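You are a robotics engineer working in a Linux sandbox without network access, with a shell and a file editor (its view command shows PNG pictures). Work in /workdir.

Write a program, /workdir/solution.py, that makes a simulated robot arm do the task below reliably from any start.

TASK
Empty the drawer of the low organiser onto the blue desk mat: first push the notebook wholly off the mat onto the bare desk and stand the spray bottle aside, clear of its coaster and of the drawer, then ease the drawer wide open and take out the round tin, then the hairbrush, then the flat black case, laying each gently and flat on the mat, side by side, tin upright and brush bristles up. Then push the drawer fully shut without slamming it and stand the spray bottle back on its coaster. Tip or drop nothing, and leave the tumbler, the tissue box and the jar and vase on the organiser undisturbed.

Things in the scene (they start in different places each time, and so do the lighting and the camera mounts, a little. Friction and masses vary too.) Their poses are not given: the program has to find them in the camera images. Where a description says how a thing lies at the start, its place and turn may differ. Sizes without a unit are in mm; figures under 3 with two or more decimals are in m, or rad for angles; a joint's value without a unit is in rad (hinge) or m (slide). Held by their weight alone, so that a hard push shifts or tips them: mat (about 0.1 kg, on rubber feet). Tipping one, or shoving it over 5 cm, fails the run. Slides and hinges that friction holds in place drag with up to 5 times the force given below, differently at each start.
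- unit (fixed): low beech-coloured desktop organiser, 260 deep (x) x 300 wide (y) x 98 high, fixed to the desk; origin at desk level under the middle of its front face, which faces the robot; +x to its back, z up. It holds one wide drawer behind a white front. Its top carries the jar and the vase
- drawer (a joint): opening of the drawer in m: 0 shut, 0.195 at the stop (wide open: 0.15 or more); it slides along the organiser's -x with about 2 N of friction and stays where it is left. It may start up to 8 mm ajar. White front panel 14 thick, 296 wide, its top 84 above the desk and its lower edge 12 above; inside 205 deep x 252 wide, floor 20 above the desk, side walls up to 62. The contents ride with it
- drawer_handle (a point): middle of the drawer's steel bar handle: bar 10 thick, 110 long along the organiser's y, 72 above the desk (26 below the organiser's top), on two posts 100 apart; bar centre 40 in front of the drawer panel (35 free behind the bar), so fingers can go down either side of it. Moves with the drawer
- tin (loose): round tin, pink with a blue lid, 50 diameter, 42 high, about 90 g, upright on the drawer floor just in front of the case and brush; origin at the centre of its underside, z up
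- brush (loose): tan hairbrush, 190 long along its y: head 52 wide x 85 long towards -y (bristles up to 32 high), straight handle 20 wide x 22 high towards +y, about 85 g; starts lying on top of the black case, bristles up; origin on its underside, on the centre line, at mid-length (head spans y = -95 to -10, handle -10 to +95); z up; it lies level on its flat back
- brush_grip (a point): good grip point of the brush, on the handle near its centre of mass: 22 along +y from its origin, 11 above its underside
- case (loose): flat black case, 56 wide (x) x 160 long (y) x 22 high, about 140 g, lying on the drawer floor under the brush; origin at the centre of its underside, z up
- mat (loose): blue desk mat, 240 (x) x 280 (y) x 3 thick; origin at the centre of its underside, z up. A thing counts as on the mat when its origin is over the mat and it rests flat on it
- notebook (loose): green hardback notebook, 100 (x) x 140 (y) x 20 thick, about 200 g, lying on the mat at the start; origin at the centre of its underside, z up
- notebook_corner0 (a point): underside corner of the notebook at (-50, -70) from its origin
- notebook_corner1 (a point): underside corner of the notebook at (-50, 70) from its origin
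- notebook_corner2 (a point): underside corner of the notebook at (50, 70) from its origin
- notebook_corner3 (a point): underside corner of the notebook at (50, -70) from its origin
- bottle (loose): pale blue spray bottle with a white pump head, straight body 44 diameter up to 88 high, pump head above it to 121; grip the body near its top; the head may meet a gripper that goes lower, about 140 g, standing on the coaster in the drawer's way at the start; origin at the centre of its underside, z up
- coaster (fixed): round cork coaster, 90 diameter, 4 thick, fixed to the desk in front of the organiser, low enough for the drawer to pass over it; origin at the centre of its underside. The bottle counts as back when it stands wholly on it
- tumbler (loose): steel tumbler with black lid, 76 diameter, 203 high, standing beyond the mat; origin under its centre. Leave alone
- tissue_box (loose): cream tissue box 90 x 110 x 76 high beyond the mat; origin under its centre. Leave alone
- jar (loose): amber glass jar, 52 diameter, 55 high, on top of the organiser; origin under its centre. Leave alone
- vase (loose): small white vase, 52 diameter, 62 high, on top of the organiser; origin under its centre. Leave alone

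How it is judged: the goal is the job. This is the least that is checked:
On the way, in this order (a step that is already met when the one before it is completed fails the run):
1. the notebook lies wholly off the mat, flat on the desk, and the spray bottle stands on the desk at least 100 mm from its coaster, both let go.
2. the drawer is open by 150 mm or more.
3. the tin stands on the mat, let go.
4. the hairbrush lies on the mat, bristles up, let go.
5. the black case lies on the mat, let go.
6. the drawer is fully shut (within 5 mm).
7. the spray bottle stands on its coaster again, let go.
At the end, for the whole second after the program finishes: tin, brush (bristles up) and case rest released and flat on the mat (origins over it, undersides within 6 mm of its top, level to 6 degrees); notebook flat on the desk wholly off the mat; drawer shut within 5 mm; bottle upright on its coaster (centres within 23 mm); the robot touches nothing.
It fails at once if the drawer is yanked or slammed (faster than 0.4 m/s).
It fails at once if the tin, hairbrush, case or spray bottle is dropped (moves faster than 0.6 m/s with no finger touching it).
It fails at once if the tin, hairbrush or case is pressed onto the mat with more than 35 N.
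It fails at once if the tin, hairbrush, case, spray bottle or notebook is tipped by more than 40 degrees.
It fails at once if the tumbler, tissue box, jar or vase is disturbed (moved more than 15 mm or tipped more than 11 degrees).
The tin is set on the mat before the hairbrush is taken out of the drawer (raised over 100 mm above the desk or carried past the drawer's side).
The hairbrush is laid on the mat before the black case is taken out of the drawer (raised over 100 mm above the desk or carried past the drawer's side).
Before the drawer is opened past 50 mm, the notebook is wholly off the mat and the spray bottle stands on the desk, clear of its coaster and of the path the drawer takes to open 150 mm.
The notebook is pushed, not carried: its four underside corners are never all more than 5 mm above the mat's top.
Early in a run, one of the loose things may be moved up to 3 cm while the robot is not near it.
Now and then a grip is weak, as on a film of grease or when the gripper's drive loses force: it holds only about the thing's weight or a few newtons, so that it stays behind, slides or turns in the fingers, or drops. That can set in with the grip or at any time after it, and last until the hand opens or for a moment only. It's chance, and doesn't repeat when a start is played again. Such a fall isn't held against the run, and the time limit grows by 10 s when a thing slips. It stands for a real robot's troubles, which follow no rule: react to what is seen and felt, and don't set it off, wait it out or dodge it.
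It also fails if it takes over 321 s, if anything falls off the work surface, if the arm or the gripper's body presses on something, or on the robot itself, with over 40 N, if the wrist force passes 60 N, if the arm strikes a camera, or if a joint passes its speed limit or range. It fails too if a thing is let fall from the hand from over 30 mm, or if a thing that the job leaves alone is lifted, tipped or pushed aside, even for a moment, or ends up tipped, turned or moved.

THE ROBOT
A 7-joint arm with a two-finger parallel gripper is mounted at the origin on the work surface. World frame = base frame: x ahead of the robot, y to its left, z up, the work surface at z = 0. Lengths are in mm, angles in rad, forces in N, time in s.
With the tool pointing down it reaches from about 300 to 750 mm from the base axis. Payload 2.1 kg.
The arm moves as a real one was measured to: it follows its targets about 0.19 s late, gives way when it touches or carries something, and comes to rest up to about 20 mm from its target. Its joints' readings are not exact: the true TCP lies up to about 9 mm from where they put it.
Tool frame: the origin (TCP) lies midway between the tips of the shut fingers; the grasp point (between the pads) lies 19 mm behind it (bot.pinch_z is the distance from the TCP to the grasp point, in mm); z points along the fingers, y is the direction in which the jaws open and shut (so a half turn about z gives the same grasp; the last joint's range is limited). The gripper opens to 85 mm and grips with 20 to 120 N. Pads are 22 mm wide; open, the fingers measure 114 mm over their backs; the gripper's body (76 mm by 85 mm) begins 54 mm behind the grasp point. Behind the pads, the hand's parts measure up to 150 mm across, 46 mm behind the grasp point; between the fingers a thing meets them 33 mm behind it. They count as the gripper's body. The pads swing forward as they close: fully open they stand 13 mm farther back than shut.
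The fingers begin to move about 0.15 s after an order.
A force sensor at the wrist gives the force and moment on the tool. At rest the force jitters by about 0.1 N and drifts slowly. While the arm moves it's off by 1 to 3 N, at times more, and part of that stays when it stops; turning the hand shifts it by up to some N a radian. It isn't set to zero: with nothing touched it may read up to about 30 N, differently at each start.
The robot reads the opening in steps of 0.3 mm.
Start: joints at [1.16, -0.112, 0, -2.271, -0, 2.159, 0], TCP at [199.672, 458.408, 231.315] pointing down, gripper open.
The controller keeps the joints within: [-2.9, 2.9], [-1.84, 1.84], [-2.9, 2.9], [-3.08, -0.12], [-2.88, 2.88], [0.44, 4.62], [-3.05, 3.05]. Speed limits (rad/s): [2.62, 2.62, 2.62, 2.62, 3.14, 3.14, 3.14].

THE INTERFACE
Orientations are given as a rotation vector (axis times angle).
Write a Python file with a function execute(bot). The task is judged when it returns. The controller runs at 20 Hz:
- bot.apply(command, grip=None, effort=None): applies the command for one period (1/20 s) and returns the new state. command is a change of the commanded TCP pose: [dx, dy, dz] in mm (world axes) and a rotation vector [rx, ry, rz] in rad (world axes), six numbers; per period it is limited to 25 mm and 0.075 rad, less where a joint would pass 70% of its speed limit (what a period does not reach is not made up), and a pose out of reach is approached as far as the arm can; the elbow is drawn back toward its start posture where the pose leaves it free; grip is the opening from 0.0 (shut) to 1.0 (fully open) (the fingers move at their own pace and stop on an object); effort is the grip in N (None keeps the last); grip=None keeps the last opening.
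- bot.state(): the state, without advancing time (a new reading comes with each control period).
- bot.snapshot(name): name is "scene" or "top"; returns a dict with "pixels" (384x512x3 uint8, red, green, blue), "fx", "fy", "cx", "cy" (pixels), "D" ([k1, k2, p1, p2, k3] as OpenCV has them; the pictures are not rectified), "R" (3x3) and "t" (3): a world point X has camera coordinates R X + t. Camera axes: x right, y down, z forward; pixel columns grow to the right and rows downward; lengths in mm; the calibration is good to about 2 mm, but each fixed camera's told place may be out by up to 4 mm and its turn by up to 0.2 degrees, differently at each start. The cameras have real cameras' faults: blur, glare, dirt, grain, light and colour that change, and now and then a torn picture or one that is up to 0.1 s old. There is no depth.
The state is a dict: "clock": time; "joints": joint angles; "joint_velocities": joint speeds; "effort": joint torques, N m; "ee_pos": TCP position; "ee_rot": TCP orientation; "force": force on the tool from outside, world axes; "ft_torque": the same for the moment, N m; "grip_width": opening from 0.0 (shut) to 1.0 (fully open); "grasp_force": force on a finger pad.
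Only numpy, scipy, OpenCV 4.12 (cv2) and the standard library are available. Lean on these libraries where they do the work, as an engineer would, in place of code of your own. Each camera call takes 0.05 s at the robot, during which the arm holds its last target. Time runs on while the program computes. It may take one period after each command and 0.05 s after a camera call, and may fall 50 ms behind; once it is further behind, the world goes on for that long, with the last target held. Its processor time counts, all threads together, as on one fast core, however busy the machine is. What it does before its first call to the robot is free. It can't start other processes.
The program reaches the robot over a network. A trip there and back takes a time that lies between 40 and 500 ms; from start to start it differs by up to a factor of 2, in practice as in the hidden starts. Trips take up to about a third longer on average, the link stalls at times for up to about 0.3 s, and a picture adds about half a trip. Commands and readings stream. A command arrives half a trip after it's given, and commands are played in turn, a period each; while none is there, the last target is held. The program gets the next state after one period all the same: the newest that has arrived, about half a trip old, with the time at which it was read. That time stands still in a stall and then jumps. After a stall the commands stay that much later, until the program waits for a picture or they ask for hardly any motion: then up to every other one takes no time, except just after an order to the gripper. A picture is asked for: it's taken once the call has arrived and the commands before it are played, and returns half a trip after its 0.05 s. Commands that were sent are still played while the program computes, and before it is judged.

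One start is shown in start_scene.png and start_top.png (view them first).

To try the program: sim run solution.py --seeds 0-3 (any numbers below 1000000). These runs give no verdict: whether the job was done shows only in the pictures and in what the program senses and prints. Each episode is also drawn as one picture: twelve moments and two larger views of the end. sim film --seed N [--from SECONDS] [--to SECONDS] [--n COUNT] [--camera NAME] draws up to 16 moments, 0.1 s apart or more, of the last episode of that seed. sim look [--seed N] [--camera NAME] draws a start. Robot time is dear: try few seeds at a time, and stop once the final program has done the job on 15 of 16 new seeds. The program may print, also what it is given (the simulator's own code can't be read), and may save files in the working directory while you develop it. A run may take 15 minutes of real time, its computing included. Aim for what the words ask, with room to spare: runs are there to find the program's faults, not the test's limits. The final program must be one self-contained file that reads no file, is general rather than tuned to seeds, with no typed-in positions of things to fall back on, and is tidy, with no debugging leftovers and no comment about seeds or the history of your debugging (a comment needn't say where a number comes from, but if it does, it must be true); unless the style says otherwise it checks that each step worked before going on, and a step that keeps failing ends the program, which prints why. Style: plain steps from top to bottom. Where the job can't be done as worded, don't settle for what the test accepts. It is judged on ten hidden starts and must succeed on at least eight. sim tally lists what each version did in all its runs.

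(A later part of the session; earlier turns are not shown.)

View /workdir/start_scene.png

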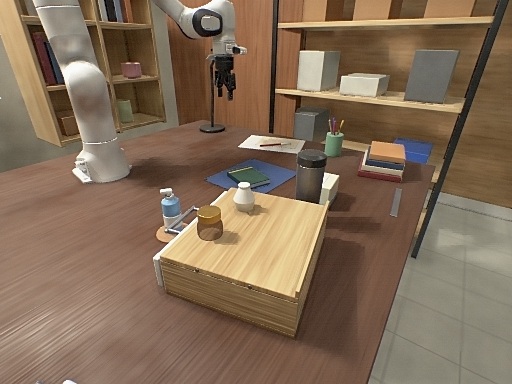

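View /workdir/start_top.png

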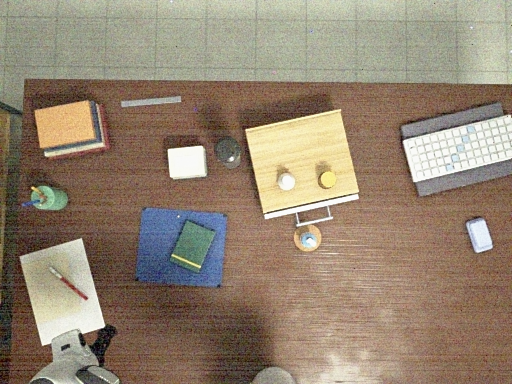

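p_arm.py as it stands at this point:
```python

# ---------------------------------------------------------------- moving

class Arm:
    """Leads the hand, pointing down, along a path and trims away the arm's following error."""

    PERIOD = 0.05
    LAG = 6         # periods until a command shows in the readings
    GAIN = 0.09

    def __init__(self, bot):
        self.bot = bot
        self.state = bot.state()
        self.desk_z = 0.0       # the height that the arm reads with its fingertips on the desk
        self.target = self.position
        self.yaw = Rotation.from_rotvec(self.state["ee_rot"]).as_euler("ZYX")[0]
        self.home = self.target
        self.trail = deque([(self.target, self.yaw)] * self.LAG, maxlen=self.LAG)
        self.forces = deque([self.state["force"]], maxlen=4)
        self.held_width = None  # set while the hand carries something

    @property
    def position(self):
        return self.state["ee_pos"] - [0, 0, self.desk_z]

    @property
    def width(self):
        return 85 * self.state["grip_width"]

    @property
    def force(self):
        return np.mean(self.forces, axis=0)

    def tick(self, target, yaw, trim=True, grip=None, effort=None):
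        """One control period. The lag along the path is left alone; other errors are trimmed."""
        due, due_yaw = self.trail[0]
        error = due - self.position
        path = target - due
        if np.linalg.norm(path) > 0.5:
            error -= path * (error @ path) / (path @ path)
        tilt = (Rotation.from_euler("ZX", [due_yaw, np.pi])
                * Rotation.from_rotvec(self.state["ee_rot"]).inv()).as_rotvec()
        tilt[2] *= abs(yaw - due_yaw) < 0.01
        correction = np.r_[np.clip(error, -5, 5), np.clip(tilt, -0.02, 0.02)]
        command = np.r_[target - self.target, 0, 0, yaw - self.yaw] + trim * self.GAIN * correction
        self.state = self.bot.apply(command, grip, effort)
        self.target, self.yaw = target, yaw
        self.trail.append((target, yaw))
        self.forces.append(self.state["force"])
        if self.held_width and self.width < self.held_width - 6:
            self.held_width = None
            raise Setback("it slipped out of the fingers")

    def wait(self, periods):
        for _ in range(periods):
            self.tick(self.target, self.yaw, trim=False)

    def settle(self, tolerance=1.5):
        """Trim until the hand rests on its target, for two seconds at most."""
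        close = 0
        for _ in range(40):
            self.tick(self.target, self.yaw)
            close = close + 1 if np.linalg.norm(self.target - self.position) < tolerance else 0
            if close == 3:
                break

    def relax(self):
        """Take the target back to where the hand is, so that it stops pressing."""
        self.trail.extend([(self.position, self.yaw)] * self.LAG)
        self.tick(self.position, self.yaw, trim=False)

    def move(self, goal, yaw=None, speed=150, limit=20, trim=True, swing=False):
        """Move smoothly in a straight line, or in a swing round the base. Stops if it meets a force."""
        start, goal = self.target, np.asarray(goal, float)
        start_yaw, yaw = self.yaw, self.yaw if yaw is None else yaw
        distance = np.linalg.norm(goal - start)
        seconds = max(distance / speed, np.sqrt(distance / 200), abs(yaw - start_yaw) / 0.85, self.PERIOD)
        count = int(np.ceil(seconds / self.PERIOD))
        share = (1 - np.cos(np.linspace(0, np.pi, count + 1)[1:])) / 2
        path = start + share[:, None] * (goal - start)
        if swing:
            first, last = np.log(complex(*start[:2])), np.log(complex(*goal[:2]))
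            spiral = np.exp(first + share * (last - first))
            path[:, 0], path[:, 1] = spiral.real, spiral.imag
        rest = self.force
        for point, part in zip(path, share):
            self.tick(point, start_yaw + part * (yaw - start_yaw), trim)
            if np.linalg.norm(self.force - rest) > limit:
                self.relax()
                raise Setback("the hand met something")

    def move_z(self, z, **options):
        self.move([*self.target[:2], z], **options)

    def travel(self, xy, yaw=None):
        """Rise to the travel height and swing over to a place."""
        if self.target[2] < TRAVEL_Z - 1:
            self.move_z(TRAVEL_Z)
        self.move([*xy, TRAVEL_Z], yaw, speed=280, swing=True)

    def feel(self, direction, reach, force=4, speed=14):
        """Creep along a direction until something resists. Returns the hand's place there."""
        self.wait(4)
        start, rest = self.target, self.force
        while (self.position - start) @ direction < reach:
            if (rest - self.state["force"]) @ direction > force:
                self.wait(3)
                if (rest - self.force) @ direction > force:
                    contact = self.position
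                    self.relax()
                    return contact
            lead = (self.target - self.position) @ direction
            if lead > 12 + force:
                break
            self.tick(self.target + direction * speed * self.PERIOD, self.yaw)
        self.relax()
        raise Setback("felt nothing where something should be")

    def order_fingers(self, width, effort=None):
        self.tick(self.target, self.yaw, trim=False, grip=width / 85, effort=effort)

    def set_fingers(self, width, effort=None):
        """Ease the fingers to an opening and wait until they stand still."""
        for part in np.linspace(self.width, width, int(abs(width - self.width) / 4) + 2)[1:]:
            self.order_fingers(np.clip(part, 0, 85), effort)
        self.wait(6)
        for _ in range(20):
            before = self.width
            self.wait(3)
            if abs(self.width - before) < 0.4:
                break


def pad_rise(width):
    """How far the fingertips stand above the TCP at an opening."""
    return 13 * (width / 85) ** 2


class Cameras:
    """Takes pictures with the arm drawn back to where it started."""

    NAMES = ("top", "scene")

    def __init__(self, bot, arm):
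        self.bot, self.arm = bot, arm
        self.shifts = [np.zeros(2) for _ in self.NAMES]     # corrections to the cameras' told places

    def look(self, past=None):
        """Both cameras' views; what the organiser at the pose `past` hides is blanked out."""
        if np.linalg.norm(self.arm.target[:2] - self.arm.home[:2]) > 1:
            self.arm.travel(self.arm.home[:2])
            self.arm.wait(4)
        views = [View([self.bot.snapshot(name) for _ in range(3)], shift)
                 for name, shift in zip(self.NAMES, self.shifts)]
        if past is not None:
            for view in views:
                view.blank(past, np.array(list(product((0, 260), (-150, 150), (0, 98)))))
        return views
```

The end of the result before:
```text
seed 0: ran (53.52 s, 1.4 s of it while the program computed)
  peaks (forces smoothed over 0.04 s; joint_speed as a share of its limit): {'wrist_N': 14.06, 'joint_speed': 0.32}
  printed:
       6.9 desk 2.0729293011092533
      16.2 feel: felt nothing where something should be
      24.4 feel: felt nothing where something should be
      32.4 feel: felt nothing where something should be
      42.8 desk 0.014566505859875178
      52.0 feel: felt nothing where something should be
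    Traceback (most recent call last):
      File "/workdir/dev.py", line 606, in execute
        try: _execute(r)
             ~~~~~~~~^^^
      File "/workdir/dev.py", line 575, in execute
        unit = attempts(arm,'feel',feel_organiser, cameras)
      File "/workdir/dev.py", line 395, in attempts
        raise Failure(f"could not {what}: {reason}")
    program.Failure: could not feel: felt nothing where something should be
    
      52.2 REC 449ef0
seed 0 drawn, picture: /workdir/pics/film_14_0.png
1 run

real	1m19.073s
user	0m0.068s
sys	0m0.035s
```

```bash
cd /workdir; cat > lg.py <<'E'
import pickle,sys,numpy as np
np.set_printoptions(precision=1,suppress=True,linewidth=200)
log,shots,notes=pickle.load(open(f'data/run{sys.argv[1]}.pkl','rb'))
a,b=float(sys.argv[2]),float(sys.argv[3]); k=int(sys.argv[4]) if len(sys.argv)>4 else 2
cmd=np.array([199.672,458.408,231.315]); f0=log[0][2]['force']
for i,(c,g,s) in enumerate(log):
    cmd=cmd+c[:3]
    if a<=s['clock']<=b and i%k==0: print('%.2f'%s['clock'],s['ee_pos'],'cmd-',cmd-s['ee_pos'],'F',s['force']-f0,'w %.1f gf %.1f'%(85*s['grip_width'],s['grasp_force']),g)
E
python3 lg.py 0 5 16.5 3
```

```text
5.02 [405.9   6.6  21.5] cmd- [7.2 1.3 1.9] F [ 0.3 -0.5  0.1] w 0.0 gf 0.0 None
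5.17 [407.2   6.9  21.9] cmd- [ 6.8  1.2 -0.6] F [ 0.1 -0.8 -0. ] w 0.0 gf 0.0 None
5.30 [408.    7.2  21.5] cmd- [ 6.5  1.  -2.3] F [ 0.4 -0.5 -0. ] w 0.0 gf 0.0 None
5.46 [408.7   7.4  19.8] cmd- [ 6.2  0.8 -2.7] F [ 0.1 -0.6  0.2] w 0.0 gf 0.0 None
5.62 [408.9   7.5  17.3] cmd- [ 6.3  0.7 -2.3] F [ 0.1 -0.2  0.2] w 0.0 gf 0.0 None
5.78 [409.2   7.5  14.9] cmd- [ 6.2  0.6 -2. ] F [ 0.4 -0.6  0.2] w 0.0 gf 0.0 None
5.92 [409.5   7.6  12.8] cmd- [ 6.   0.5 -2. ] F [ 0.5 -0.4  0.3] w 0.0 gf 0.0 None
6.07 [409.8   7.6  10.9] cmd- [ 5.8  0.4 -2.2] F [ 0.3 -0.1  0.2] w 0.0 gf 0.0 None
6.21 [409.9   7.6   8.9] cmd- [ 5.6  0.4 -2.3] F [ 0.2 -0.5  0.1] w 0.0 gf 0.0 None
6.37 [410.    7.6   6.7] cmd- [ 5.5  0.3 -2.2] F [ 0.3 -0.4 -0. ] w 0.0 gf 0.0 None
6.53 [410.    7.5   4.5] cmd- [ 5.4  0.3 -2.1] F [ 0.1 -0.6  0. ] w 0.0 gf 0.0 None
6.67 [410.    7.5   2.4] cmd- [ 5.4  0.3 -2.1] F [ 0.3 -0.3  0.2] w 0.0 gf 0.0 None
6.80 [410.1   7.5   2.1] cmd- [ 5.2  0.3 -2.5] F [-5.  -0.4  9.5] w 0.0 gf 4.8 None
6.97 [410.    7.5   2. ] cmd- [5.6 0.4 5.6] F [-5.8 -0.6 12.5] w 0.0 gf 6.3 0.0
7.11 [410.1   7.4   2.1] cmd- [ 5.5  0.5 11.7] F [-4.3 -0.1  6.4] w 0.0 gf 3.1 None
7.26 [410.1   7.5   2.2] cmd- [ 5.5  0.4 29.4] F [-3.6 -0.4  4.2] w 0.0 gf 2.1 None
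7.41 [412.7   7.5   3.8] cmd- [ 2.7  0.4 54.7] F [-0.1 -0.1 -0.4] w 0.0 gf 0.0 None
7.58 [417.3   7.9  15.1] cmd- [-3.  -0.  76.1] F [ 0.6 -0.1 -1.6] w 0.0 gf 0.0 None
7.71 [419.7   8.5  35.7] cmd- [-6.8 -0.8 89.7] F [ 0.2  0.4 -1. ] w 0.0 gf 0.0 None
7.87 [421.4   9.   71.4] cmd- [-9.8 -1.7 85.2] F [ 0.8 -0.2  0.3] w 0.0 gf 0.0 None
8.02 [420.9   9.3 109.3] cmd- [-10.6  -2.4  71.5] F [ 0.1 -1.  -0.2] w 0.0 gf 0.0 None
8.18 [418.7   9.5 145.8] cmd- [-9.8 -3.1 49.1] F [-0.3  0.2  0.7] w 0.0 gf 0.0 None
8.32 [416.3   9.4 170.7] cmd- [-7.8 -3.8 26.9] F [ 0.1 -0.7  0.8] w 0.0 gf 0.0 None
8.46 [414.1   9.1 185.7] cmd- [ 6.9 -7.3 13.1] F [-0.  -0.3  1. ] w 0.0 gf 0.0 None
8.61 [413.4   8.3 190.7] cmd- [ 35.1 -14.3   9. ] F [ 0.  -0.5 -0.2] w 0.0 gf 0.0 None
8.77 [420.4   4.9 193.6] cmd- [ 63.8 -21.2   6.3] F [ 0.1 -0.2 -0.4] w 0.0 gf 0.0 None
8.91 [440.1  -1.1 198.7] cmd- [ 79.2 -25.4   0.3] F [-0.8 -0.8  0.4] w 0.0 gf 0.0 None
9.07 [474.3 -10.4 202.5] cmd- [ 68.4 -23.1  -4.9] F [-0.7 -0.7  0.7] w 0.0 gf 0.0 None
9.22 [509.5 -21.8 200.8] cmd- [ 38.  -12.9  -5.6] F [ 0.3 -1.3 -0.3] w 0.0 gf 0.0 None
9.36 [535.4 -31.2 194.7] cmd- [ 13.   -3.3 -13.8] F [ 1.6 -0.3  0.2] w 0.0 gf 0.0 None
9.52 [548.3 -35.5 185.8] cmd- [  1.5   1.1 -33.2] F [ 0.9 -0.5 -0. ] w 0.0 gf 0.0 None
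9.68 [546.9 -35.8 173.9] cmd- [  3.7   2.2 -54.7] F [ 0.6 -0.9  0.7] w 0.0 gf 0.0 None
9.82 [547.8 -35.6 158.1] cmd- [  4.    2.8 -67.3] F [ 0.9 -0.2  1.1] w 0.0 gf 0.0 None
9.96 [550.4 -35.6 132.8] cmd- [  2.    3.5 -56.8] F [-0.3 -0.3 -0.1] w 0.0 gf 0.0 None
10.11 [550.8 -35.   98.6] cmd- [  1.7   3.6 -23.7] F [ 0.6 -0.8 -0.8] w 0.0 gf 0.0 None
10.27 [550.9 -34.3  72.4] cmd- [1.7 3.5 2.5] F [-0.3 -0.5 -1.5] w 0.0 gf 0.0 None
10.42 [551.6 -33.8  64.9] cmd- [ 1.1  3.3 10.4] F [ 0.2 -0.3 -0.5] w 0.0 gf 0.0 None
10.57 [553.4 -33.4  65.5] cmd- [-1.1  3.2 11.1] F [ 0.2 -0.5  0.1] w 0.0 gf 0.0 None
10.72 [555.  -33.1  65.9] cmd- [-3.4  3.  11.9] F [ 0.4 -0.6  0.2] w 0.0 gf 0.0 None
10.84 [556.1 -32.9  66.3] cmd- [-5.6  2.9 12.6] F [ 0.2 -0.5 -0.1] w 0.0 gf 0.0 None
11.03 [557.  -32.8  67.3] cmd- [-7.9  2.7 12.5] F [ 0.4 -0.5  0. ] w 0.0 gf 0.0 None
11.14 [556.5 -32.6  68.1] cmd- [-8.8  2.6 12.3] F [-0.1 -0.5  0. ] w 0.0 gf 0.0 None
11.31 [555.1 -32.4  69.3] cmd- [-8.6  2.3 11.5] F [ 0.1 -0.6 -0.1] w 0.0 gf 0.0 None
11.47 [553.3 -32.2  70.4] cmd- [-7.7  1.9 10.5] F [ 0.3 -0.4 -0.5] w 0.0 gf 0.0 None
11.62 [551.9 -32.   71. ] cmd- [-6.6  1.7  9.8] F [ 0.2 -0.4  0.2] w 0.0 gf 0.0 None
11.78 [550.7 -31.9  71.3] cmd- [-5.4  1.5  9.6] F [ 0.4 -0.5  0.1] w 0.0 gf 0.0 None
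11.92 [550.  -31.8  71.3] cmd- [-2.8  0.7  9.2] F [ 0.6 -0.4 -0. ] w 0.0 gf 0.0 None
12.07 [549.9 -31.8  71.3] cmd- [-0.7 -0.1  8.9] F [ 0.6 -0.5 -0.1] w 0.0 gf 0.0 None
12.22 [549.9 -32.   71.3] cmd- [ 1.3 -0.6  8.6] F [ 0.4 -0.3 -0. ] w 0.0 gf 0.0 None
12.38 [549.9 -32.4  71.3] cmd- [ 3.3 -0.9  8.3] F [ 0.3 -0.2 -0.2] w 0.0 gf 0.0 None
12.51 [549.9 -32.7  71.3] cmd- [ 5.3 -1.1  7.9] F [ 0.4 -0.1 -0.1] w 0.0 gf 0.0 None
12.68 [550.  -33.   71.4] cmd- [ 7.3 -1.3  7.5] F [ 0.3 -0.3 -0.1] w 0.0 gf 0.0 None
12.81 [550.9 -33.1  72. ] cmd- [ 8.4 -1.6  6.5] F [ 0.4 -0.  -0. ] w 0.0 gf 0.0 None
12.97 [552.7 -33.3  73.3] cmd- [ 8.7 -2.   4.6] F [ 0.5 -0.5  0.3] w 0.0 gf 0.0 None
13.11 [554.3 -33.3  74.4] cmd- [ 9.  -2.5  2.5] F [ 0.4 -0.2 -0. ] w 0.0 gf 0.0 None
13.27 [556.4 -33.7  74.7] cmd- [ 8.9 -2.9  1. ] F [-0.  -0.2 -0. ] w 0.0 gf 0.0 None
13.42 [558.7 -34.2  73.8] cmd- [ 8.6 -3.   0.7] F [ 0.2 -0.1  0.2] w 0.0 gf 0.0 None
13.57 [561.3 -35.   72.1] cmd- [ 7.9 -3.   1.5] F [ 0.2 -0.4 -0.1] w 0.0 gf 0.0 None
13.72 [564.  -35.8  70.5] cmd- [ 7.2 -3.   2.7] F [-0.  -0.3 -0. ] w 0.0 gf 0.0 None
13.86 [566.6 -36.5  69.3] cmd- [ 6.6 -3.   3.9] F [-0.  -0.3  0.1] w 0.0 gf 0.0 None
14.03 [569.7 -37.4  68.3] cmd- [ 5.5 -2.8  5.2] F [-0.  -0.4  0.1] w 0.0 gf 0.0 None
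14.18 [571.8 -38.2  68. ] cmd- [ 5.3 -2.8  6. ] F [ 0.1 -0.1  0.1] w 0.0 gf 0.0 None
14.30 [573.5 -38.8  68.3] cmd- [ 5.6 -2.9  6.3] F [ 0.2 -0.2  0.1] w 0.0 gf 0.0 None
14.46 [575.7 -39.6  68.9] cmd- [ 5.4 -2.8  6.1] F [ 0.3 -0.5 -0. ] w 0.0 gf 0.0 None
14.62 [576.8 -40.1  69.3] cmd- [ 6.3 -2.9  6. ] F [-1.1 -0.1  0.1] w 0.0 gf 0.7 None
14.77 [576.8 -40.1  69.4] cmd- [ 8.4 -3.4  6.1] F [-1.7  0.2  0.4] w 0.0 gf 1.0 None
14.93 [576.8 -40.2  69.5] cmd- [10.4 -3.9  6.2] F [-2.7  0.3  0.6] w -0.0 gf 1.6 None
15.07 [576.7 -40.2  69.5] cmd- [12.5 -4.5  6.3] F [-3.8  0.7  1.2] w -0.0 gf 2.1 None
15.21 [577.  -40.3  69.5] cmd- [14.3 -4.9  6.4] F [-4.2  0.6  1.1] w -0.0 gf 2.2 None
15.37 [578.1 -40.6  69.5] cmd- [15.2 -5.2  6.6] F [-4.   0.7  0.8] w -0.0 gf 2.2 None
15.50 [579.3 -40.9  69.5] cmd- [16.  -5.4  6.7] F [-4.   0.6  0.8] w -0.0 gf 2.2 None
15.67 [580.8 -41.3  69.5] cmd- [16.5 -5.5  6.9] F [-3.7  0.8  0.4] w -0.0 gf 2.2 None
15.82 [582.1 -41.7  69.5] cmd- [17.2 -5.7  7. ] F [-3.9  0.9  0.4] w -0.0 gf 2.2 None
15.96 [583.3 -42.   69.5] cmd- [18.1 -6.   7.2] F [-7.6  1.5  3.8] w -0.0 gf 4.0 None
16.12 [583.3 -42.   69.5] cmd- [20.1 -6.5  7.3] F [-7.6  1.6  2.8] w -0.0 gf 4.1 None
16.27 [583.3 -42.   69.5] cmd- [-6.4  1.  10.9] F [-8.2  1.6  2.9] w -0.0 gf 4.3 None
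16.40 [582.9 -41.9  69.3] cmd- [-6.   0.8 31.3] F [-2.3 -0.   2. ] w -0.0 gf 1.1 None
```

```bash
cd /workdir; cat > ident.py <<'E'
import pickle,numpy as np
from scipy.spatial.transform import Rotation as Rot
from scipy.optimize import least_squares
np.set_printoptions(precision=3,suppress=True,linewidth=200)
DH=[(0,.333,0),(0,0,-1),(0,.316,1),(.0825,0,1),(-.0825,.384,-1),(0,0,1),(.088,0,1)]
def fk(q):
    R=np.eye(3);p=np.zeros(3);Z=[];O=[];Rs=[]
    for (a,d,al),t in zip(DH,q):
        p=p+R[:,0]*a; ca,sa=(1,0) if al==0 else (0,al); c,s=np.cos(t),np.sin(t)
        R=R@np.array([[1,0,0],[0,ca,-sa],[0,sa,ca]])@np.array([[c,-s,0],[s,c,0],[0,0,1]]); p=p+R[:,2]*d
        Z.append(R[:,2]);O.append(p);Rs.append(R)
    return np.array(Z),np.array(O),Rs
def jac(Z,O,p): return np.vstack([np.cross(Z,p-O).T,Z.T])
def load(n):
    log,_,_=pickle.load(open(f'data/run{n}.pkl','rb'))
    p=np.array([199.672,458.408,231.315]); r=Rot.from_euler('ZX',[1.16,np.pi]); C=[]
    for c,g,s in log:
        p=p+c[:3]; r=Rot.from_rotvec(c[3:])*r; C.append((p,r,s))
    return C
if __name__=='__main__':
    log,_=pickle.load(open('data/probe.pkl','rb'))
    A=[(p,Rot.from_rotvec(r),s) for t,p,r,s in log]
    s=A[0][2]; Z,O,Rs=fk(s['joints']); print(Rs[-1].T@(s['ee_pos']/1e3-O[-1]), (Rot.from_matrix(Rs[-1]).inv()*Rot.from_rotvec(s['ee_rot'])).as_rotvec())
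    rows=[]
    for C in (A,load(0)):
        f0=C[0][2]['force']
        for i in range(8,len(C)-2):
            s=C[i][2]; qd=(C[i+1][2]['joints']-C[i-1][2]['joints'])/max(C[i+1][2]['clock']-C[i-1][2]['clock'],1e-3)
            if np.linalg.norm(s['force']-f0)>1.5 or np.linalg.norm(C[i][0]-C[i-7][0])>25 or (C[i][1]*C[i-7][1].inv()).magnitude()>.05: continue
            Z,O,Rs=fk(s['joints']); J=jac(Z,O,s['ee_pos']/1e3); Jf=jac(Z,O,O[-1]+.107*Z[-1])
            p,r,_=C[i-3]; e=np.r_[(p-s['ee_pos'])/1e3,(r*Rot.from_rotvec(s['ee_rot']).inv()).as_rotvec()]
            for nm,JJ in (('tcp',J),):
                Kq=np.diag([40,30,50,25,35,25,10.]); Kx=np.diag([400,400,400,15,15,15.])
                K=Jf.T@Kx@Jf+Kq; D=Jf.T@np.diag([37,37,37,2,2,2.])@Jf+np.diag([4,6,5,5,3,2,1.])
                dq=np.linalg.pinv(J)@e
            rows.append(np.r_[C is A,qd,K@dq-D@qd])
    rows=np.array(rows)
    for a in (1,0):
      for j in range(7):
        R=rows[rows[:,0]==a]; v=R[:,1+j]; t=R[:,8+j]
        print(a,j+1,*['%6.2f+-%.2f(%3d)'%(np.mean(t[m]),np.std(t[m]),m.sum()) if m.sum() else '      -         ' for m in (v<-.03,(v<-.006)&(v>-.03),abs(v)<.002,(v>.006)&(v<.03),v>.03)])
E
python3 ident.py
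```

```text
[-0.   -0.    0.28] [0. 0. 0.]
1 1   0.18+-0.37(111)   0.01+-0.19( 96)   0.32+-0.48( 93)   1.08+-0.17( 14)       -         
1 2  -2.32+-2.21( 11)  -1.16+-0.00(  1)  -0.50+-0.47(199)   0.10+-0.27( 35)   0.31+-0.48( 93)
1 3       -           -1.40+-0.00(  1)  -0.02+-0.58( 72)   0.02+-0.57(147)  -0.66+-0.35( 97)
1 4  -0.92+-0.43(  2)  -0.78+-0.18( 17)   0.03+-0.63(255)   1.28+-0.57( 20)   1.59+-0.51( 37)
1 5       -                -           -0.37+-0.53(160)   0.26+-0.15(130)   0.12+-0.20( 26)
1 6  -0.58+-0.24( 10)  -0.30+-0.06( 33)   0.33+-0.41(196)   0.69+-0.24( 28)   1.12+-0.25( 65)
1 7  -0.22+-0.04( 37)  -0.24+-0.05( 89)   0.05+-0.29(157)   0.70+-0.07( 24)   0.58+-0.00(  1)
0 1  -0.00+-0.39(132)  -0.23+-0.19( 97)   0.30+-0.60( 32)   1.47+-0.35(  4)   2.64+-2.26( 12)
0 2  -4.95+-2.53( 51)  -5.60+-2.27( 21)  -4.38+-3.22( 80)  -2.77+-1.97( 22)  -3.31+-2.53(150)
0 3   0.81+-1.00( 10)   2.63+-2.28( 11)  -0.18+-0.57(109)   0.31+-0.23( 53)   0.10+-0.89(126)
0 4  -0.25+-0.62( 47)  -0.39+-1.51( 20)   0.92+-1.59( 81)   1.37+-0.93( 74)   2.11+-0.64( 96)
0 5  -1.14+-0.24(  6)  -0.60+-0.39( 48)   0.30+-0.48(183)   0.68+-0.46( 25)   0.70+-0.58( 54)
0 6  -1.28+-0.49( 51)  -1.13+-0.18(  2)  -0.03+-0.66(118)   0.57+-0.24( 25)   0.50+-0.32(130)
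0 7  -0.31+-0.13( 56)  -0.32+-0.12( 24)  -0.06+-0.21(223)   0.67+-0.21(  7)   0.70+-0.17( 21)
```

```bash
cd /workdir; cat > model.py <<'E'
from ident import *
MASS=[4.97,.647,3.23,3.59,1.23,1.67,1.75]; COM=np.array([[0,0,-.05],[0,-.03,0],[.03,.04,-.07],[-.05,.1,.03],[-.01,.04,-.04],[.06,-.014,-.01],[0,0,.125]])
Q0=np.array([1.16,-.112,0,-2.271,0,2.159,0])
def tcp(q):
    Z,O,Rs=fk(q); p=O[-1]+TL*Z[-1]; return p,Rs[-1],jac(Z,O,p)
TL=.28
class Plant:
    def __init__(s,x,q):
        s.x=x; s.q=q.copy(); s.qd=q.copy(); s.v=np.zeros(7); s.f=np.zeros(7)
    def step(s,c):
        x=s.x; p,R,J=tcp(s.qd); pt=p+c[:3]/1e3; Rt=Rot.from_rotvec(c[3:]).as_matrix()@R
        for it in range(3):
            if it: p,R,J=tcp(s.qd)
            Ji=np.linalg.pinv(J); s.qd=s.qd+Ji@np.r_[pt-p,Rot.from_matrix(Rt@R.T).as_rotvec()]+(it==0)*x[14]*(np.eye(7)-Ji@J)@(Q0-s.qd)
        Z,O,Rs=fk(s.q); M=np.eye(7)*x[17]
        for i in range(7):
            Jc=np.cross(Z[:i+1],O[i]+Rs[i]@COM[i]-O[:i+1]).T; M[:i+1,:i+1]+=MASS[i]*Jc.T@Jc+.01*Z[:i+1]@Z[:i+1].T
        Jf=jac(Z,O,O[-1]+.107*Z[-1])
        K=x[15]*Jf.T@np.diag([400,400,400,15,15,15.])@Jf+x[18]*np.diag([40,30,50,25,35,25,10.]); D=x[16]*(Jf.T@np.diag([37,37,37,2,2,2.])@Jf+np.diag([4,6,5,5,3,2,1.]))
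        h=.025; A=np.linalg.inv(M+h*D+h*h*K/2)*h; Ad=np.diag(A)
        for k in range(2):
            v=A@(M@s.v/h+K@(s.qd-s.q)-x[7:14]+s.f)
            for it in range(4):
                for j in range(7):
                    n=min(max(s.f[j]-v[j]/Ad[j],-x[j]),x[j]); v+=A[:,j]*(n-s.f[j]); s.f[j]=n
            s.v=v; s.q=s.q+h*v
        p,R,_=tcp(s.q); return p*1e3,R
def data():
    out=[]
    log,_=pickle.load(open('data/probe.pkl','rb')); P=np.array([l[1] for l in log]); R=Rot.from_rotvec([l[2] for l in log])
    c=np.c_[np.diff(P,axis=0),(R[1:]*R[:-1].inv()).as_rotvec()]
    out.append((c[:385],[l[3] for l in log[1:386]]))
    log,_,_=pickle.load(open('data/run0.pkl','rb')); log=log[:270]
    out.append((np.array([l[0] for l in log]),[l[2] for l in log]))
    return out
def res(x,show=False):
    r=[]
    for c,S in DATA:
        pl=Plant(x,S[0]['joints']); o=[pl.step(k) for k in c]
        P=np.array([a for a,_ in o]); Rr=np.array([(Rot.from_matrix(b)*Rot.from_rotvec(s['ee_rot']).inv()).as_rotvec() for (_,b),s in zip(o[:-2],S[2:])])
        M=np.array([s['ee_pos'] for s in S]); w=1/(1+np.linalg.norm(np.gradient(M,axis=0),axis=1)[2:,None]*1.5)
        e=np.c_[(P[:-2]-M[2:]),Rr*200]*w; r.append(e.ravel())
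        if show: print(e.std(0))
    return np.concatenate(r)
if __name__=='__main__':
    DATA=data(); s=DATA[0][1][0]; Z,O,Rs=fk(s['joints']); print(Rs[-1].T@(s['ee_pos']/1e3-O[-1])*1e3)
    x0=np.r_[.6,.8,.5,1.1,.6,.7,.45,np.zeros(7),.03,1,1,.2,1]
    res(x0,True)
    from multiprocessing import Pool
    with Pool(4) as pool:
        def jacf(x):
            rs=pool.map(res,[x]+[x+.02*np.eye(len(x))[i] for i in range(len(x))]); return (np.array(rs[1:])-rs[0]).T/.02
        f=least_squares(res,x0,jacf,loss='soft_l1',max_nfev=14,bounds=(np.r_[np.zeros(7),-np.ones(7)*2,0,.2,.2,.02,.2],np.inf))
    print(f.x); res(f.x,True); np.save('data/x.npy',f.x)
E
export OMP_NUM_THREADS=1 OPENBLAS_NUM_THREADS=1; time python3 model.py
```

```text
[ -0.   -0.  280.4]
[1.065 1.318 1.201 0.825 0.724 2.328]
[1.122 0.986 1.73  0.921 0.382 0.427]
[ 0.177  0.431  0.173  0.365  0.267  0.224  0.175  0.059 -0.425 -0.201  0.063  0.008  0.002  0.029  0.027  0.475  0.803  0.178  0.347]
[0.657 0.822 0.583 0.709 0.737 0.556]
[0.893 0.766 0.851 0.601 0.343 0.255]

real	2m22.999s
user	7m6.686s
sys	0m0.192s
```

```bash
cd /workdir; python3 - <<'E'
s=open('p_arm.py').read()
a=s.index('class Arm:')
s=s[:a]+'''# The arm's links as (offset along x, offset along z, twist), and a model of its give and
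# joint friction that was fitted to logged moves.
LINKS = [(0, 333, 0), (0, 0, -90), (0, 316, 90), (82.5, 0, 90), (-82.5, 384, -90), (0, 0, 90), (88, 107, 90)]
JOINT_STIFFNESS = np.diag([40, 30, 50, 25, 35, 25, 10])     # N m/rad
FLANGE_STIFFNESS = np.diag([400, 400, 400, 15, 15, 15])     # N/m and N m/rad
JOINT_FRICTION = np.array([0.4, 0.9, 0.4, 0.85, 0.55, 0.5, 0.4])   # N m
TO_METRES = np.array([1e-3, 1e-3, 1e-3, 1, 1, 1])


def jacobians(state):
    """The Jacobians of the TCP and of the flange, in metres."""
    frame, origin, axes, origins = np.eye(3), np.zeros(3), [], []
    turns = Rotation.from_euler("XZ", np.c_[np.radians(LINKS)[:, 2], state["joints"]]).as_matrix()
    for (along_x, along_z, _), rotation in zip(LINKS, turns):
        frame = frame @ rotation
        origin = origin + along_x * (frame @ rotation.T)[:, 0] + along_z * frame[:, 2]
        axes.append(frame[:, 2])
        origins.append(origin)
    return [np.c_[np.cross(axes, (point - origins) / 1000), axes].T for point in (state["ee_pos"], origin)]


'''+s[a:]
a=s.index('        correction = np.r_'); b=s.index('        self.state = self.bot.apply(')
s=s[:a]+'''        step = np.r_[target - self.target, 0, 0, yaw - self.yaw]
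        correction = trim * self.GAIN * np.r_[np.clip(error, -5, 5), np.clip(tilt, -0.02, 0.02)]
        command = step + correction + self.friction_lead(step + self.KF*correction)
'''+s[b:]
s=s.replace('''    def wait(self''','''    def friction_lead(self, motion):
        """The extra command that takes up the joints' friction as they start or reverse."""
        tool, flange = jacobians(self.state)
        joint_motion = np.linalg.pinv(tool) @ (motion * TO_METRES)
        self.slack = np.clip(self.slack + np.clip(joint_motion / self.SW, -0.7, 0.7), -1, 1)
        stiffness = JOINT_STIFFNESS + flange.T @ FLANGE_STIFFNESS @ flange
        before = self.lead
        self.lead = self.FF*tool @ np.linalg.solve(stiffness, JOINT_FRICTION * self.slack) / TO_METRES
        return self.lead - before

    def wait(self''')
s=s.replace("    GAIN = 0.09\n","    GAIN = 0.09\n    KF=1;SW=.002;FF=1\n").replace("        self.held_width = None  # set","        self.slack, self.lead = np.zeros(7), np.zeros(6)\n        self.held_width = None  # set")
open('p_arm.py','w').write(s)
E
cat > tune.py <<'E'
import model, sys
from model import *
exec(open('p_head.py').read()+open('p_arm.py').read())
XS=[np.r_[.6,.8,.5,1.1,.6,.7,.45,np.zeros(7),.03,1,1,.2,1],np.load('data/x.npy')]
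class Bot:
    def __init__(s,x,d): s.pl=Plant(x,Q0); s.h=[]; s.d=d; [s.apply(np.zeros(6)) for _ in range(4)]
    def state(s): return s.h[max(len(s.h)-s.d-1,0)]
    def apply(s,c,g=None,e=None):
        p,R=s.pl.step(c); s.h.append(dict(ee_pos=p,ee_rot=Rot.from_matrix(R).as_rotvec(),joints=s.pl.q.copy(),force=np.zeros(3),grip_width=1)); return s.state()
def trial(par):
    out=[]
    for x in XS:
        rng=np.random.default_rng(0); r=[]
        for d in (1,3):
            b=Bot(x,d); a=Arm(b); a.__dict__.update(par)
            for k in range(4):
                xy=rng.uniform([330,-300],[650,200]); a.travel(xy,rng.uniform(-.3,1.8)); a.move_z(90); n=len(b.h); a.settle(); t1=len(b.h)-n; n=len(b.h)
                a.move_z(30,speed=45); lat=max(np.linalg.norm(h['ee_pos'][:2]-xy) for h in b.h[n:]); n=len(b.h); a.settle(); t2=len(b.h)-n; a.wait(10)
                e=np.linalg.norm(a.position-a.target); tl=np.degrees((Rot.from_euler('ZX',[a.yaw,np.pi])*Rot.from_rotvec(a.state['ee_rot']).inv()).magnitude()); n=len(b.h)
                a.move(a.target+[-80,0,0],speed=55); ez=max(abs(h['ee_pos'][2]-30) for h in b.h[n:]); a.settle(); n=len(b.h);p=a.target
                a.move_z(120); up=max(np.linalg.norm(h['ee_pos'][:2]-p[:2]) for h in b.h[n:] if h['ee_pos'][2]<75)
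                r.append((t1,lat,t2,e,tl,ez,up)); a.travel(a.home[:2])
        out.append(np.round(np.mean(r,0),1)); out.append(np.round(np.max(r,0),1)[[1,3,5,6]])
    return par,out
if __name__=='__main__':
    from multiprocessing import Pool
    for p,o in Pool(4).map(trial,eval(sys.argv[1])): print(p,*o)
E
export OMP_NUM_THREADS=1 OPENBLAS_NUM_THREADS=1; time python3 tune.py "[dict(FF=0,GAIN=g) for g in (.05,.09)]+[dict(FF=f,GAIN=g,SW=s,KF=k) for f in (.8,1) for g in (.03,.06) for s in (.0005,.002) for k in (0,1)]"
```

```text
{'FF': 0, 'GAIN': 0.05} [39.   4.  37.5  1.1  0.2  6.6  6.8] [ 4.8  1.8  7.1 10.4] [40.   4.6 23.9  1.   0.4  8.8  7.8] [ 5.8  1.9  9.3 10.8]
{'FF': 0, 'GAIN': 0.09} [26.2  4.4 18.   0.7  0.2  6.   5.7] [5.1 1.3 6.6 9.4] [36.9  4.8 30.9  1.8  0.3  6.2  7. ] [7.5 2.6 8.3 9.3]
{'FF': 0.8, 'GAIN': 0.03, 'SW': 0.0005, 'KF': 0} [40.   3.3 40.   1.8  0.2  1.5  4. ] [4.  2.5 2.  5.6] [40.   4.9 28.8  1.5  0.3  3.6  5.4] [7.2 2.3 4.6 6.3]
{'FF': 0.8, 'GAIN': 0.03, 'SW': 0.0005, 'KF': 1} [28.6  2.2 24.1  1.3  0.3  1.1  3.6] [2.9 2.2 1.6 5.5] [38.1  4.1 12.6  1.   0.3  4.4  5.3] [5.2 1.5 5.7 6.6]
{'FF': 0.8, 'GAIN': 0.03, 'SW': 0.002, 'KF': 0} [40.   3.4 40.   2.3  0.2  1.4  4.2] [4.7 3.  2.  5.9] [40.   4.9 27.8  1.6  0.3  3.3  5.5] [7.  2.4 4.6 6.8]
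{'FF': 0.8, 'GAIN': 0.03, 'SW': 0.002, 'KF': 1} [32.1  2.2 26.4  1.3  0.2  1.3  3.7] [2.8 1.7 1.7 5.4] [39.9  4.1 17.6  1.5  0.4  4.2  5.3] [5.2 2.4 5.5 6.6]
{'FF': 0.8, 'GAIN': 0.06, 'SW': 0.0005, 'KF': 0} [35.8  3.9 28.8  0.8  0.1  1.5  4. ] [4.5 1.4 1.8 5.5] [37.1  5.1 31.5  1.3  0.3  4.   4.3] [7.4 3.  4.7 5.9]
{'FF': 0.8, 'GAIN': 0.06, 'SW': 0.0005, 'KF': 1} [23.5  2.1 12.9  1.1  0.2  1.1  3.9] [3.  1.7 1.3 5.4] [32.6  4.  18.4  1.6  0.3  4.   4.5] [5.1 2.2 5.3 5.8]
{'FF': 0.8, 'GAIN': 0.06, 'SW': 0.002, 'KF': 0} [35.9  4.  31.1  0.7  0.1  1.5  3.9] [5.1 0.9 1.8 5.6] [37.2  5.2 32.   1.1  0.3  3.8  4.5] [7.3 1.5 4.7 6.3]
{'FF': 0.8, 'GAIN': 0.06, 'SW': 0.002, 'KF': 1} [24.6  2.3 16.1  1.   0.2  1.2  3.9] [3.4 1.7 1.6 5.4] [32.4  4.  21.2  1.8  0.3  3.9  4.7] [5.2 2.9 4.8 5.9]
{'FF': 1, 'GAIN': 0.03, 'SW': 0.0005, 'KF': 0} [40.   3.1 40.   1.7  0.2  1.7  3.3] [3.9 2.3 3.  5. ] [40.   4.9 29.5  1.4  0.3  2.7  4.4] [7.  2.2 3.5 5.1]
{'FF': 1, 'GAIN': 0.03, 'SW': 0.0005, 'KF': 1} [28.2  2.3 16.1  1.2  0.2  1.1  3.3] [3.2 2.1 1.5 4.5] [34.5  4.5 14.6  1.6  0.3  3.6  4.4] [6.9 2.4 4.9 6.4]
{'FF': 1, 'GAIN': 0.03, 'SW': 0.002, 'KF': 0} [40.   3.4 40.   2.2  0.2  1.9  3.5] [4.8 3.1 3.1 5. ] [40.   5.  30.8  1.5  0.3  2.3  4.6] [6.9 2.1 3.5 5.5]
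{'FF': 1, 'GAIN': 0.03, 'SW': 0.002, 'KF': 1} [30.2  2.3 23.4  0.9  0.3  1.4  3.3] [3.3 1.6 1.9 4.4] [36.2  4.6 22.9  2.   0.3  3.4  4.4] [6.7 2.4 4.7 5.4]
{'FF': 1, 'GAIN': 0.06, 'SW': 0.0005, 'KF': 0} [38.9  3.9 30.   0.8  0.1  1.1  3.6] [5.7 1.5 1.3 4.6] [36.1  5.3 31.6  1.2  0.3  3.1  3.7] [7.8 3.3 3.8 5. ]
{'FF': 1, 'GAIN': 0.06, 'SW': 0.0005, 'KF': 1} [25.5  2.1 10.   1.1  0.3  1.1  3.2] [3.  1.7 1.3 3.9] [31.   4.  18.2  1.7  0.3  3.   3.9] [5.5 2.6 4.  4.7]
{'FF': 1, 'GAIN': 0.06, 'SW': 0.002, 'KF': 0} [38.4  4.1 32.6  0.8  0.1  1.1  3.7] [5.6 1.  1.3 4.6] [36.   5.3 32.5  1.   0.3  2.9  3.9] [7.7 1.8 3.7 5.3]
{'FF': 1, 'GAIN': 0.06, 'SW': 0.002, 'KF': 1} [31.5  2.3 17.8  1.4  0.3  1.3  3.4] [3.5 2.4 2.4 4.2] [29.9  4.1 18.5  1.9  0.3  2.9  4.1] [5.6 3.  3.7 4.9]

real	1m10.767s
user	3m38.871s
sys	0m0.482s
```

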